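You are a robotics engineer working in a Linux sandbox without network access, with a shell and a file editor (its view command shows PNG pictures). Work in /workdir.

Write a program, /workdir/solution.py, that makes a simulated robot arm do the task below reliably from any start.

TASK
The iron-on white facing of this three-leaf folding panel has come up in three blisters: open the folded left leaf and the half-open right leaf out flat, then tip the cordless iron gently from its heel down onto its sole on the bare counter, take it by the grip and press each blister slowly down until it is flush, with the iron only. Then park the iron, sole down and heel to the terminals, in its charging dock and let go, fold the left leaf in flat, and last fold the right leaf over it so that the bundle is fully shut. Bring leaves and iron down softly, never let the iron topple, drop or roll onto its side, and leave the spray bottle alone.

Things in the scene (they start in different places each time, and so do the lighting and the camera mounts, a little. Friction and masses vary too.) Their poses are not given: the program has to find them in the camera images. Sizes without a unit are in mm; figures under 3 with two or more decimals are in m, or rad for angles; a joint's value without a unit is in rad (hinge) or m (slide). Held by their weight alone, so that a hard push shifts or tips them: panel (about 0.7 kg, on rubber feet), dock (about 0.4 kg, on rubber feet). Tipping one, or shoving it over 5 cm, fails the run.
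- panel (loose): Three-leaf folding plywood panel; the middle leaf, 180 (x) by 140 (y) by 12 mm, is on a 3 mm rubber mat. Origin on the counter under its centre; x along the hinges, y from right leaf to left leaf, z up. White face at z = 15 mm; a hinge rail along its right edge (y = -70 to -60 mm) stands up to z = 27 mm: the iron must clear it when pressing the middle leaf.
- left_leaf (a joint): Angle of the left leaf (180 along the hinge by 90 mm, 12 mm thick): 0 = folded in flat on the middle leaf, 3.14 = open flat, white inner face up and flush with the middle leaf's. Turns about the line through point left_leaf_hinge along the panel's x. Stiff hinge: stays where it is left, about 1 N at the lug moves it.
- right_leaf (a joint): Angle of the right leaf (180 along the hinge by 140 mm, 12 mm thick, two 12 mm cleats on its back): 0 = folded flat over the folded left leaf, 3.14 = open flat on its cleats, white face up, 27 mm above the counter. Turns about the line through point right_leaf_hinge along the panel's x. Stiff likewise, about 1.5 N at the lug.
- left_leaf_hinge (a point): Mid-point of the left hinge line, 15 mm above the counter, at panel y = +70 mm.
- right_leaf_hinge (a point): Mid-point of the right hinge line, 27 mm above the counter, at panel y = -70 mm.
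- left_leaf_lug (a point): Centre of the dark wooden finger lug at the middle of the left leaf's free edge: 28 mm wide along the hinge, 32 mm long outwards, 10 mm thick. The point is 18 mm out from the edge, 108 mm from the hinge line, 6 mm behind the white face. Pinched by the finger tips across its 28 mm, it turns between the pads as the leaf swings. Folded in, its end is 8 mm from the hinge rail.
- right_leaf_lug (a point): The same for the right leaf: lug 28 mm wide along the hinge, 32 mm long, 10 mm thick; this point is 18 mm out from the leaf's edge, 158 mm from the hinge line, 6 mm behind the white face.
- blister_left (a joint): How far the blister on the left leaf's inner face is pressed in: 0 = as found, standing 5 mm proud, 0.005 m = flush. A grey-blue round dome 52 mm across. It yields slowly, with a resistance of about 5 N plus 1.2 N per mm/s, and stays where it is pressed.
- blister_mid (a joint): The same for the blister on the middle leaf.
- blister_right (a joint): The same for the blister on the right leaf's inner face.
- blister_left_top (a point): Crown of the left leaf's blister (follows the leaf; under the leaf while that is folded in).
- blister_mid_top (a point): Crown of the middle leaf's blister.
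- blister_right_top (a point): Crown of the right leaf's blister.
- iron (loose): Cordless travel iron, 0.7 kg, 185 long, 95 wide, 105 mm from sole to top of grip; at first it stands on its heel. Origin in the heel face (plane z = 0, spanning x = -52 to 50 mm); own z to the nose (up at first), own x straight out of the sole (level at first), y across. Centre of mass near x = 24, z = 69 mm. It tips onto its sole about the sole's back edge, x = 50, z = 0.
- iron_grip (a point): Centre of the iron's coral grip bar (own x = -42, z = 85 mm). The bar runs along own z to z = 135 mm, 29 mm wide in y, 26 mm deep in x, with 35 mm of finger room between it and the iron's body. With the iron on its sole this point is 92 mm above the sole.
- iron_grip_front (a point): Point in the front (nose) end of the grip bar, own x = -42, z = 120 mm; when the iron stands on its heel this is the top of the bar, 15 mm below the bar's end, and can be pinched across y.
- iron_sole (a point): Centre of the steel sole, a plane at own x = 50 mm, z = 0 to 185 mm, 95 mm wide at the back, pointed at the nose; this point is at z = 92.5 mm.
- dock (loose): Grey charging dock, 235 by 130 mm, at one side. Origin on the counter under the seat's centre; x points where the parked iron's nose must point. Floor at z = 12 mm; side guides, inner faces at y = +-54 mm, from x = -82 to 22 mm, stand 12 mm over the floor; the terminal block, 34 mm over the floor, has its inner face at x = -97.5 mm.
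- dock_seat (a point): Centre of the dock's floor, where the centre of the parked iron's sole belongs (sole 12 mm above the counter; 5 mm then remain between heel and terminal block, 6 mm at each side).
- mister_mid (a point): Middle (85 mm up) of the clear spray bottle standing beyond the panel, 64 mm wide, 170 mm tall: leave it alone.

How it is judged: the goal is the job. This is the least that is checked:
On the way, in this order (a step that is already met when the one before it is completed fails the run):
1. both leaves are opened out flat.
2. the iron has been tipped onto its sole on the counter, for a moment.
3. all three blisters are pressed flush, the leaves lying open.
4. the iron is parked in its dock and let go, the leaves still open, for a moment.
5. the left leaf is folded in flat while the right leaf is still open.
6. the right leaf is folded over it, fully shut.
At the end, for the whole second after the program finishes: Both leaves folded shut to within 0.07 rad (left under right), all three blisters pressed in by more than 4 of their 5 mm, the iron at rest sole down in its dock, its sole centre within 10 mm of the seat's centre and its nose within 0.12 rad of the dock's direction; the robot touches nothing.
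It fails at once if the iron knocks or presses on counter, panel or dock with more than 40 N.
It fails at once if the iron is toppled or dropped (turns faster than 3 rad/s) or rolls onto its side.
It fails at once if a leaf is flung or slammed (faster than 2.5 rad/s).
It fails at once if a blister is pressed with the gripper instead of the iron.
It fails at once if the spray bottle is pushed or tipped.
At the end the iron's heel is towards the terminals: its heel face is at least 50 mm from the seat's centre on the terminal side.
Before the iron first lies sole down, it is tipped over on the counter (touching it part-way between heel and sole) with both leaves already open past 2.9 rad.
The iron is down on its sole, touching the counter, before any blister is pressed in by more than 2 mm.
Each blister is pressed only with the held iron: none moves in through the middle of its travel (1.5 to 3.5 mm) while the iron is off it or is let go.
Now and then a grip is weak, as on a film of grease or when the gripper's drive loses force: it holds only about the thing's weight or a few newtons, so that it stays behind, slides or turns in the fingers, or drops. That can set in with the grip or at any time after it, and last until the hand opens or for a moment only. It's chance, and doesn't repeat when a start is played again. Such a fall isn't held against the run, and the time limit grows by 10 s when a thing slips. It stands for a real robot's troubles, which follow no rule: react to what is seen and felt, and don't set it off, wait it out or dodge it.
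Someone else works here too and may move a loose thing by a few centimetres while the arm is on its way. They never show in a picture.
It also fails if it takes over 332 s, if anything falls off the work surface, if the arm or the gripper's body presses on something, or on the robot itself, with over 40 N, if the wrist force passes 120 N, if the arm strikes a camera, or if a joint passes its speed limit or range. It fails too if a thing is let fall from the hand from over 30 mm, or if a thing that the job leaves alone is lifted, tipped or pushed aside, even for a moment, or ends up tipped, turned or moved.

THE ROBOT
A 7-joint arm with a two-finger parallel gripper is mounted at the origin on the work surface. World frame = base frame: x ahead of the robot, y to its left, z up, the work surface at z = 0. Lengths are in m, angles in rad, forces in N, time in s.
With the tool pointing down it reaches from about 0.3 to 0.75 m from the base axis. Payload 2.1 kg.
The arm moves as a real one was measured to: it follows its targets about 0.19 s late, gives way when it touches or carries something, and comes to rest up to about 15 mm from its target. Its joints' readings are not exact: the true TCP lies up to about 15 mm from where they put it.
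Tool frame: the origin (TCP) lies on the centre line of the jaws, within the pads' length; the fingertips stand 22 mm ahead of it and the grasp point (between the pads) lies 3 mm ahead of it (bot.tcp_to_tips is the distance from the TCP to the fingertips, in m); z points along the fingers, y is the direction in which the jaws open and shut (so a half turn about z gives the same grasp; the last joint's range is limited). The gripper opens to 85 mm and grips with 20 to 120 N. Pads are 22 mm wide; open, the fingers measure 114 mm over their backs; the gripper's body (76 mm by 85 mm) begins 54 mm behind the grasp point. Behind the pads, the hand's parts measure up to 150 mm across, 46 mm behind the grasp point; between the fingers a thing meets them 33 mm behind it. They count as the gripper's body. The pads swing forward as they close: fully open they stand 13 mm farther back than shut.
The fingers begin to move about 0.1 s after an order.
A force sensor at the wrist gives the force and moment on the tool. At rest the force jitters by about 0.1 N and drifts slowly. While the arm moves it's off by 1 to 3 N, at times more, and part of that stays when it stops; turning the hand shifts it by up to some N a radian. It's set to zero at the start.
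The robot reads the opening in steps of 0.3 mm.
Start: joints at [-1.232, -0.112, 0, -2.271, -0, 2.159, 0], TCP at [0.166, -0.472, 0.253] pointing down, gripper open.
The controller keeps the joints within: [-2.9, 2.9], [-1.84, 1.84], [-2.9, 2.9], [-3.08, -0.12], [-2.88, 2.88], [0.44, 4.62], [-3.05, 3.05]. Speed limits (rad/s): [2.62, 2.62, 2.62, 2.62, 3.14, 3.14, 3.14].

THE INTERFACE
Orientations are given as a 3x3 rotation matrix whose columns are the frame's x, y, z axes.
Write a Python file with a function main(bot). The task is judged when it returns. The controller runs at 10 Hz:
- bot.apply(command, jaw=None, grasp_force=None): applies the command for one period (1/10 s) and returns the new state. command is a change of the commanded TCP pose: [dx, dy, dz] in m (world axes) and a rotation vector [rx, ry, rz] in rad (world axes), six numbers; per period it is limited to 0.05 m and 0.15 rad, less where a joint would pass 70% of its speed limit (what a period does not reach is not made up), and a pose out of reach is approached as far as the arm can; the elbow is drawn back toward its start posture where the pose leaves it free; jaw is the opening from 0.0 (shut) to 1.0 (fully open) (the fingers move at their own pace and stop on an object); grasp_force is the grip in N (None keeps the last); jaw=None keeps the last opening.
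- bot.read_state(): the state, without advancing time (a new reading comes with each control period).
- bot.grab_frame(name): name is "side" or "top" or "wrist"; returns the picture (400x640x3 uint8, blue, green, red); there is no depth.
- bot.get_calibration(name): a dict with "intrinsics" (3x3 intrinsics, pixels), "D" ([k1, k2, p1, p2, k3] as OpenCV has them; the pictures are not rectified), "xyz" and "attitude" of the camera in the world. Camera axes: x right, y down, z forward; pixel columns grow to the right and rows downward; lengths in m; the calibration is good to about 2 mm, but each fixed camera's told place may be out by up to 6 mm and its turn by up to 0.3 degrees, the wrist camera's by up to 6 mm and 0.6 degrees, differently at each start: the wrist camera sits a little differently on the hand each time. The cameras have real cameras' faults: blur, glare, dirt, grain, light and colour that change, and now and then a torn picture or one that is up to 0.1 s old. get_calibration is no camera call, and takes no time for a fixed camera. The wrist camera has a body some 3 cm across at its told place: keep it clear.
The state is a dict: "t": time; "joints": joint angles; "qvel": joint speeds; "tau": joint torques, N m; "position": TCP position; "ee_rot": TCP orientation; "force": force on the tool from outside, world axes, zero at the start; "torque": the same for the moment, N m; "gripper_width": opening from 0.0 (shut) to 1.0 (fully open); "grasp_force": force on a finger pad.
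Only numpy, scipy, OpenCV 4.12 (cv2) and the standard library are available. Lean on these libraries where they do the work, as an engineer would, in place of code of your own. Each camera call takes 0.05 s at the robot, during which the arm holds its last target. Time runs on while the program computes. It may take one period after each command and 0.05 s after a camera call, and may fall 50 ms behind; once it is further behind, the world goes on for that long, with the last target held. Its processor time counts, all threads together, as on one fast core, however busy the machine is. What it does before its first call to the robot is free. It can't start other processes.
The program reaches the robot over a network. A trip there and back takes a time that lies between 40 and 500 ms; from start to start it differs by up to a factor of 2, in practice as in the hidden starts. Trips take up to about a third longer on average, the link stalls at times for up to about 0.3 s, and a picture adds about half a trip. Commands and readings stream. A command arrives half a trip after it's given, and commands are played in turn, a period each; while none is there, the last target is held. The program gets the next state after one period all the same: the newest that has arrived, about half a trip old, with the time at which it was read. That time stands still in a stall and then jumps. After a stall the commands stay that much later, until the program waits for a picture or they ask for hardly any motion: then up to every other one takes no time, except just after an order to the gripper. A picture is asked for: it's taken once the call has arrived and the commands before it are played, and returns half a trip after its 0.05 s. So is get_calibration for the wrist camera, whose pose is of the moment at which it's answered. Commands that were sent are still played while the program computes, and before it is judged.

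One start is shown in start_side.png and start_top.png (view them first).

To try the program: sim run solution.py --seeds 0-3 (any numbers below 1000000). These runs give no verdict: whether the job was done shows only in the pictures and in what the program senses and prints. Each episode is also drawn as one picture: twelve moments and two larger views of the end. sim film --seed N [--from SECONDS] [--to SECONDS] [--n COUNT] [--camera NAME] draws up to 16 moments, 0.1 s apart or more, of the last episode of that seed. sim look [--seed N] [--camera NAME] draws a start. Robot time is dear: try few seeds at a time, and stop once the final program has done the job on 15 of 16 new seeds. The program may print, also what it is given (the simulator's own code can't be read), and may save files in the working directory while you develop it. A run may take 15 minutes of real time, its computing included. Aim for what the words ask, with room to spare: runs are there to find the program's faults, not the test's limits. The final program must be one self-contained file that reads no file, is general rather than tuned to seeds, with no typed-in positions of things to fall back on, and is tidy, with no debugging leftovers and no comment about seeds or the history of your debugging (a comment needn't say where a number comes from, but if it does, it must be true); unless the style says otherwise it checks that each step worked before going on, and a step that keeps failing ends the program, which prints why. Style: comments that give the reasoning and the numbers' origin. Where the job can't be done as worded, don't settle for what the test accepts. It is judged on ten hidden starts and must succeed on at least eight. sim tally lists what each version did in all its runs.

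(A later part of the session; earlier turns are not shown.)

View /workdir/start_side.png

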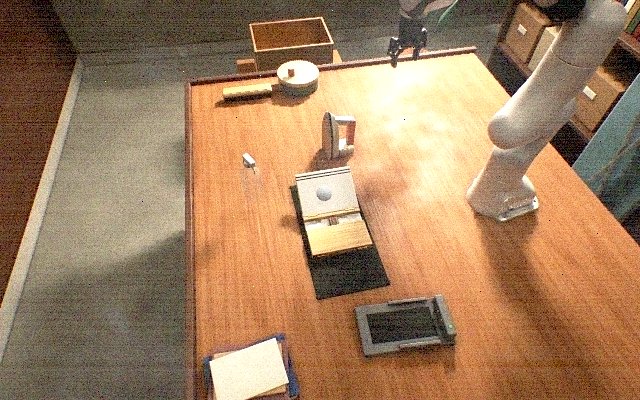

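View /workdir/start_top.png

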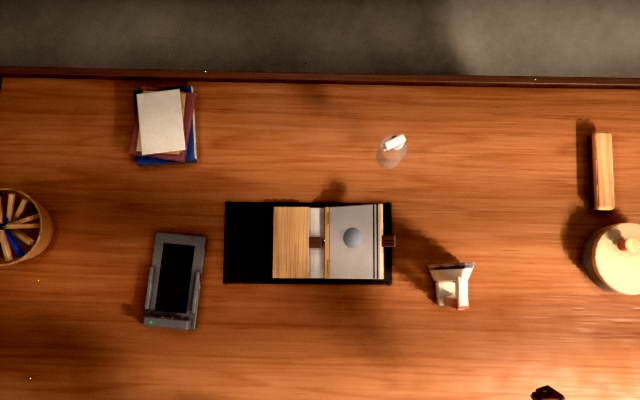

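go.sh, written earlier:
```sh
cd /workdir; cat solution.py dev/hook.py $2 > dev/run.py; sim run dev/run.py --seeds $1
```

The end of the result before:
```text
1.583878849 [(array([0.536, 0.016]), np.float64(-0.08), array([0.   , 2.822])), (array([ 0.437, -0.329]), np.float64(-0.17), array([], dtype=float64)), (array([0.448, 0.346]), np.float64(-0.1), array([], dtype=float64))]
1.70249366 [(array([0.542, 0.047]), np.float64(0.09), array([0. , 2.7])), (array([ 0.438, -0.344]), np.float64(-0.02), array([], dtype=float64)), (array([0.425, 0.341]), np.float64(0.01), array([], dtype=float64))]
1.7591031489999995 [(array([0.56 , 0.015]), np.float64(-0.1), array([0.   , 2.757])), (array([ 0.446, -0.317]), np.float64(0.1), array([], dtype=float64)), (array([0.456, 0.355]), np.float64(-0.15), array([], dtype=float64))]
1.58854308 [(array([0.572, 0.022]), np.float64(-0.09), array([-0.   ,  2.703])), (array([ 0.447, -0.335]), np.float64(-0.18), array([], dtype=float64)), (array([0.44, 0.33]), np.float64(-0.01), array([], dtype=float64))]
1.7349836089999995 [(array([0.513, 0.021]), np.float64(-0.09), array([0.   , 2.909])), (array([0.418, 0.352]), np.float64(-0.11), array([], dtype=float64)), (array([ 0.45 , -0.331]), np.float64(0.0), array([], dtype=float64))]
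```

```bash
cd /workdir; time bash dev/go.sh 4
```

```text
seed 4: ran (313.77 s, 8.2 s of it while the program computed)
  peaks (forces smoothed over 0.04 s; joint_speed as a share of its limit): {'wrist_N': 12.96, 'joint_speed': 0.67}
  printed:
      0.0 s  calibrate the wrist camera: done
      0.0 s  find the things: done
     16.4 s  open the right leaf: the fingers closed to 0 mm, not on the lug
     33.2 s  right lug on its stop, +1.3 mm from where expected
     33.7 s  open the right leaf: done
     59.0 s  left lug on its stop, +1.5 mm from where expected
     59.5 s  open the left leaf: done
     64.8 s  right blister at [   9. -134.] mm (contrast 0.42)
     64.8 s  middle blister at [-21.   1.] mm (contrast 0.47)
     64.8 s  left blister at [ 20. 111.] mm (contrast 0.50)
     64.8 s  find the blisters: done
     89.5 s  sole down, -11.2 mm from where expected
     89.5 s  tip the iron: the sole was not felt to land
     94.3 s  tip the iron: done
    103.0 s  iron weighs 7.8 N
    103.2 s  in hand 0.51 [-3.7  0.4  2. ] [-0.011  0.033  0.023]
    106.9 s  in hand 0.47 [ 3.5 -1.6 18.3] [ 0.012 -0.056 -0.005]
    112.8 s  press the right blister: the sole met nothing
    118.8 s  press the right blister: the iron is not clear in the picture (fit 0.40)
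    130.7 s  iron weighs 7.4 N
    130.9 s  in hand 0.53 [ 1.7 -3.8 -1. ] [-0.026 -0.054 -0.002]
    132.1 s  in hand 0.47 [-7.6 -2.6 -7.7] [-0.012  0.068 -0.003]
    138.9 s  right sunk 0.7, end 6.7, F [-0.2 -1.1 18. ] M [0.65 0.39 0.08]
    139.5 s  press the right blister: done
    142.4 s  in hand 0.49 [ 7.8 -0.8 -7.7] [-0.022 -0.065  0.022]
    149.5 s  middle sunk 5.1, end 5.3, F [ 1.3 -0.3 18.3] M [0.75 0.7  0.03]
    150.2 s  press the middle blister: done
    153.1 s  in hand 0.50 [-8.  -3.2  3.8] [-0.026  0.057 -0.006]
    161.1 s  left sunk 5.2, end 3.9, F [ 3.7  1.5 17.8] M [-0.47  1.05  0.03]
    161.8 s  press the left blister: done
    166.2 s  in hand 0.29 [-0.4  1.  -6. ] [0.015 0.046 0.013]
    175.4 s  parked [1.8 0.4 8.4]
    179.1 s  park the iron: the iron is not clear in the picture (fit 0.27)
    188.4 s  iron weighs 6.9 N
    188.6 s  in hand 0.42 [ 0.6 -0.2 -9.1] [-0.018  0.006  0.016]
    190.6 s  in hand 0.37 [ 2.6  0.2 -8. ] [-0.019 -0.014  0.021]
    198.8 s  parked [2.2 0.3 8.7]
    202.6 s  park the iron: the iron is not clear in the picture (fit 0.34)
    212.0 s  iron weighs 7.6 N
    212.2 s  in hand 0.42 [ 2.   0.8 -9.6] [-0.021 -0.005  0.028]
    214.1 s  in hand 0.38 [ 2.4  0.7 -8.5] [-0.021 -0.012  0.025]
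    219.3 s  park the iron: the hand met something on its way
    230.0 s  iron weighs 7.8 N
    230.2 s  in hand 0.46 [ 1.6  0.2 -8.1] [-0.02  -0.007  0.019]
    232.3 s  in hand 0.46 [ 0.9 -0.4 -7.8] [-0.019 -0.003  0.009]
    239.5 s  parked [1.6 0.6 6.3]
    243.0 s  iron in dock [ 5.8 -0.  11.1] 0.015
    243.0 s  park the iron: done
    247.8 s  right blister at [ 33. -98.] mm (contrast 0.12)
    247.8 s  middle blister at [-31. -32.] mm (contrast 0.08)
    247.8 s  left blister at [  7. 128.] mm (contrast 0.13)
    247.8 s  find the blisters: done
    265.0 s  fold the left leaf: the lug slipped out of the fingers
    282.0 s  left lug on its stop, +0.4 mm from where expected
    282.5 s  fold the left leaf: done
    308.4 s  right lug on its stop, +1.6 mm from where expected
    308.9 s  fold the right leaf: done
    312.3 s  check the bundle: done
    log /workdir/data/r_15010_743.pkl
seed 4 drawn, picture: /workdir/pics/film_7_4.png
1 run

real	3m40.943s
user	0m0.020s
sys	0m0.008s
```

```bash
cd /workdir; R=data/r_15010_743.pkl; python3 dev/show.py $R fits; python3 dev/show.py $R pic "[4,5,6,7,8,9,10,11,12,13,14,15]"
```

View /workdir/pics/film_7_4.png

View /workdir/m.png

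```text
0 0.0 other 0.83 [-1.6 -0.   2.8] [ 0. -0.] -0.0 [] calibrate_wrist<attempt<run<main
1 0.0 PANEL 0.88 [572.2  22.3  -0. ] [0. 0.] -0.09 [-0.     2.702] find_things<attempt<run<main
2 0.0 IRON 0.71 [ 447.3 -335.3   -0. ] [ 0. -0.] -0.183 [] find_things<attempt<run<main
3 0.0 DOCK 0.99 [440.5 329.8  -0. ] [ 0. -0.] -0.01 [] find_things<attempt<run<main
4 7.1 PANEL 0.83 [589.   10.8   4.2] [0.021 0.034] -0.074 [ 0.    -0.097] locate<survey_panel<turn_leaf<attempt
5 11.8 PANEL 0.75 [583.4  18.5   2.9] [-0.004 -0.013] -0.072 [ 0.001 -0.073] locate<home_in<turn_leaf<attempt
6 20.6 PANEL 0.82 [579.2  16.3   5.8] [-0.    -0.005] -0.074 [-0.009  2.68 ] locate<survey_panel<turn_leaf<attempt
7 25.2 PANEL 0.83 [576.2  13.5   5.4] [-0.002 -0.003] -0.071 [-0.009  2.667] locate<home_in<turn_leaf<attempt
8 39.8 PANEL 0.74 [582.2  15.8   5.3] [-0.009  0.002] -0.069 [0.036 3.133] locate<home_in<turn_leaf<attempt
9 64.8 PANEL 0.88 [577.8  12.    6. ] [-0.001  0.005] -0.064 [3.153 3.141] locate<survey_panel<check_leaves<find_bl
10 69.5 IRON 0.78 [ 462.1 -338.6   -1.4] [-0.005 -0.   ] -0.116 [] locate<tip_iron<attempt<run
11 73.5 IRON 0.55 [ 467.7 -336.9    1.4] [-0.004 -0.   ] -0.135 [] locate<home_in<tip_iron<attempt
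12 94.3 IRON 0.77 [ 513.3 -333.4   41.5] [-0.001  0.004] -0.156 [] locate<tip_iron<attempt<run
13 97.3 IRON 0.57 [ 513.8 -339.7   46.1] [0.009 0.002] -0.141 [] locate<home_in<take_iron<press
14 103.2 IRON 0.51 [ 511.7 -340.9  109.2] [ 0.011 -0.032] -0.119 [] check_hold<take_iron<press<attempt
15 106.9 IRON 0.47 [ 484.9 -119.8  118.9] [-0.011  0.054] -0.069 [] check_hold<press<attempt<run
16 106.9 PANEL 0.91 [575.7   7.6   3.4] [-0.004  0.008] -0.062 [3.149 3.151] locate<press<attempt<run
17 118.1 IRON 0.39 [ 476.6 -120.2   86.3] [-0.     0.007] -0.063 [] locate<home_in<take_iron<press
18 118.3 IRON 0.4 [ 476.5 -120.3   86.3] [-0.     0.007] -0.062 [] locate<home_in<take_iron<press
19 118.8 IRON 0.4 [ 476.5 -120.3   86.1] [-0.     0.007] -0.062 [] locate<home_in<take_iron<press
20 123.0 IRON 0.38 [ 475.2 -120.    84.2] [-0.001  0.005] -0.062 [] locate<home_in<take_iron<press
21 123.2 IRON 0.47 [ 475.5 -119.6   84.4] [-0.001  0.008] -0.068 [] locate<home_in<take_iron<press
22 125.1 IRON 0.45 [ 476.2 -120.1   87.1] [-0.002  0.007] -0.063 [] locate<home_in<take_iron<press
23 130.9 IRON 0.53 [ 474.5 -122.7   95.1] [0.027 0.053] -0.067 [] check_hold<take_iron<press<attempt
24 132.1 IRON 0.47 [ 479.1 -124.1  100.7] [ 0.013 -0.068] -0.064 [] check_hold<press<attempt<run
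25 132.1 PANEL 0.94 [576.1   6.8   4.7] [-0.009  0.01 ] -0.063 [3.139 3.16 ] locate<press<attempt<run
26 142.4 IRON 0.49 [467.7  14.1  88.8] [0.021 0.068] -0.046 [] check_hold<press<attempt<run
27 142.4 PANEL 0.83 [578.5  10.2   4.6] [-0.008 -0.004] -0.06 [3.131 3.155] locate<press<attempt<run
28 153.1 IRON 0.5 [499.3 125.8 111.9] [ 0.026 -0.057] -0.065 [] check_hold<press<attempt<run
29 153.1 PANEL 0.76 [581.1   9.2   6.3] [-0.004 -0.003] -0.063 [3.161 3.143] locate<press<attempt<run
30 166.2 IRON 0.29 [373.7 209.6 107.7] [-0.015 -0.046] -0.0 [] check_hold<park<attempt<run
31 166.2 DOCK 0.87 [450.2 327.5   1.8] [-0.006 -0.001] 0.001 [] locate<park<attempt<run
32 169.2 DOCK 0.93 [452.6 327.    2. ] [-0.003  0.01 ] 0.007 [] locate<home_in<park<attempt
33 178.6 IRON 0.31 [332.5 324.5  72. ] [-0.011  0.003] 0.001 [] locate<park<attempt<run
34 178.7 IRON 0.26 [331.2 323.4  64.5] [-0.003  0.005] 0.011 [] locate<park<attempt<run
35 179.1 IRON 0.27 [331.6 323.6  64.5] [-0.003  0.004] 0.011 [] locate<park<attempt<run
36 182.6 IRON 0.47 [367.2 325.1  69.5] [-0.014  0.004] 0.005 [] locate<home_in<take_iron<park
37 188.6 IRON 0.42 [368.7 323.3  96.6] [ 0.021 -0.007] 0.022 [] check_hold<take_iron<park<attempt
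38 190.6 IRON 0.37 [387.3 204.9 102.7] [0.019 0.012] 0.028 [] check_hold<park<attempt<run
39 190.6 DOCK 0.85 [448.3 328.9   3.4] [-0.003 -0.004] 0.005 [] locate<park<attempt<run
40 192.5 DOCK 0.85 [452.3 327.7  -0.8] [-0.009  0.005] 0.009 [] locate<home_in<park<attempt
41 202.0 IRON 0.35 [332.6 325.3  71.4] [-0.004  0.002] -0.001 [] locate<park<attempt<run
42 202.2 IRON 0.34 [331.9 324.9  71.3] [-0.008  0.003] 0.002 [] locate<park<attempt<run
43 202.6 IRON 0.34 [332.7 325.1  72.8] [-0.003  0.004] -0.001 [] locate<park<attempt<run
44 206.1 IRON 0.44 [362.6 326.4  69.6] [-0.016  0.005] 0.005 [] locate<home_in<take_iron<park
45 212.2 IRON 0.42 [365.  324.4  95.1] [0.025 0.005] 0.033 [] check_hold<take_iron<park<attempt
46 214.1 IRON 0.38 [387.3 205.4  99.6] [0.021 0.01 ] 0.033 [] check_hold<park<attempt<run
47 214.1 DOCK 0.84 [448.3 328.9   3.6] [-0.003 -0.005] 0.006 [] locate<park<attempt<run
48 216.1 DOCK 0.88 [452.3 327.8  -0.6] [-0.009  0.006] 0.01 [] locate<home_in<park<attempt
49 224.8 IRON 0.5 [362.  326.8  69.8] [-0.002 -0.004] 0.015 [] locate<home_in<take_iron<park
50 230.2 IRON 0.46 [364.3 325.5  96.2] [0.023 0.007] 0.034 [] check_hold<take_iron<park<attempt
51 232.3 IRON 0.46 [383.3 448.2 101.8] [0.016 0.002] 0.02 [] check_hold<park<attempt<run
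52 232.3 DOCK 0.94 [453.4 327.5   4.1] [ 0.011 -0.013] 0.004 [] locate<park<attempt<run
53 234.2 DOCK 0.96 [451.2 328.8   1.3] [-0.002  0.003] 0.009 [] locate<home_in<park<attempt
54 242.8 IRON 0.36 [331.6 325.8  74.7] [-0.001  0.003] 0.002 [] locate<park<attempt<run
55 243.0 IRON 0.44 [364.5 323.9  57.1] [0.002 0.005] 0.022 [] locate<park<attempt<run
56 243.0 DOCK 0.97 [451.3 325.9  -3.4] [-0.001 -0.014] 0.007 [] locate<park<attempt<run
57 247.8 PANEL 0.88 [576.   11.6   5.9] [ 0.001 -0.   ] -0.063 [3.155 3.14 ] locate<survey_panel<check_leaves<find_bl
58 253.0 PANEL 0.88 [584.4  12.3   4.5] [-0.006 -0.001] -0.066 [3.133 3.14 ] locate<home_in<turn_leaf<attempt
59 269.1 PANEL 0.82 [585.3   8.3   5. ] [0.011 0.002] -0.094 [0.267 3.141] locate<survey_panel<turn_leaf<attempt
60 275.1 PANEL 0.68 [587.5  15.1   6.4] [-0.015 -0.001] -0.086 [0.268 3.147] locate<home_in<turn_leaf<attempt
61 289.0 PANEL 0.92 [580.7  10.8   8.3] [-0.014  0.002] -0.082 [0.    3.132] locate<home_in<turn_leaf<attempt
62 312.3 PANEL 0.91 [581.   18.5   5.6] [-0.026  0.003] -0.079 [0.    0.027] locate<survey_panel<check_leaves<attempt
```

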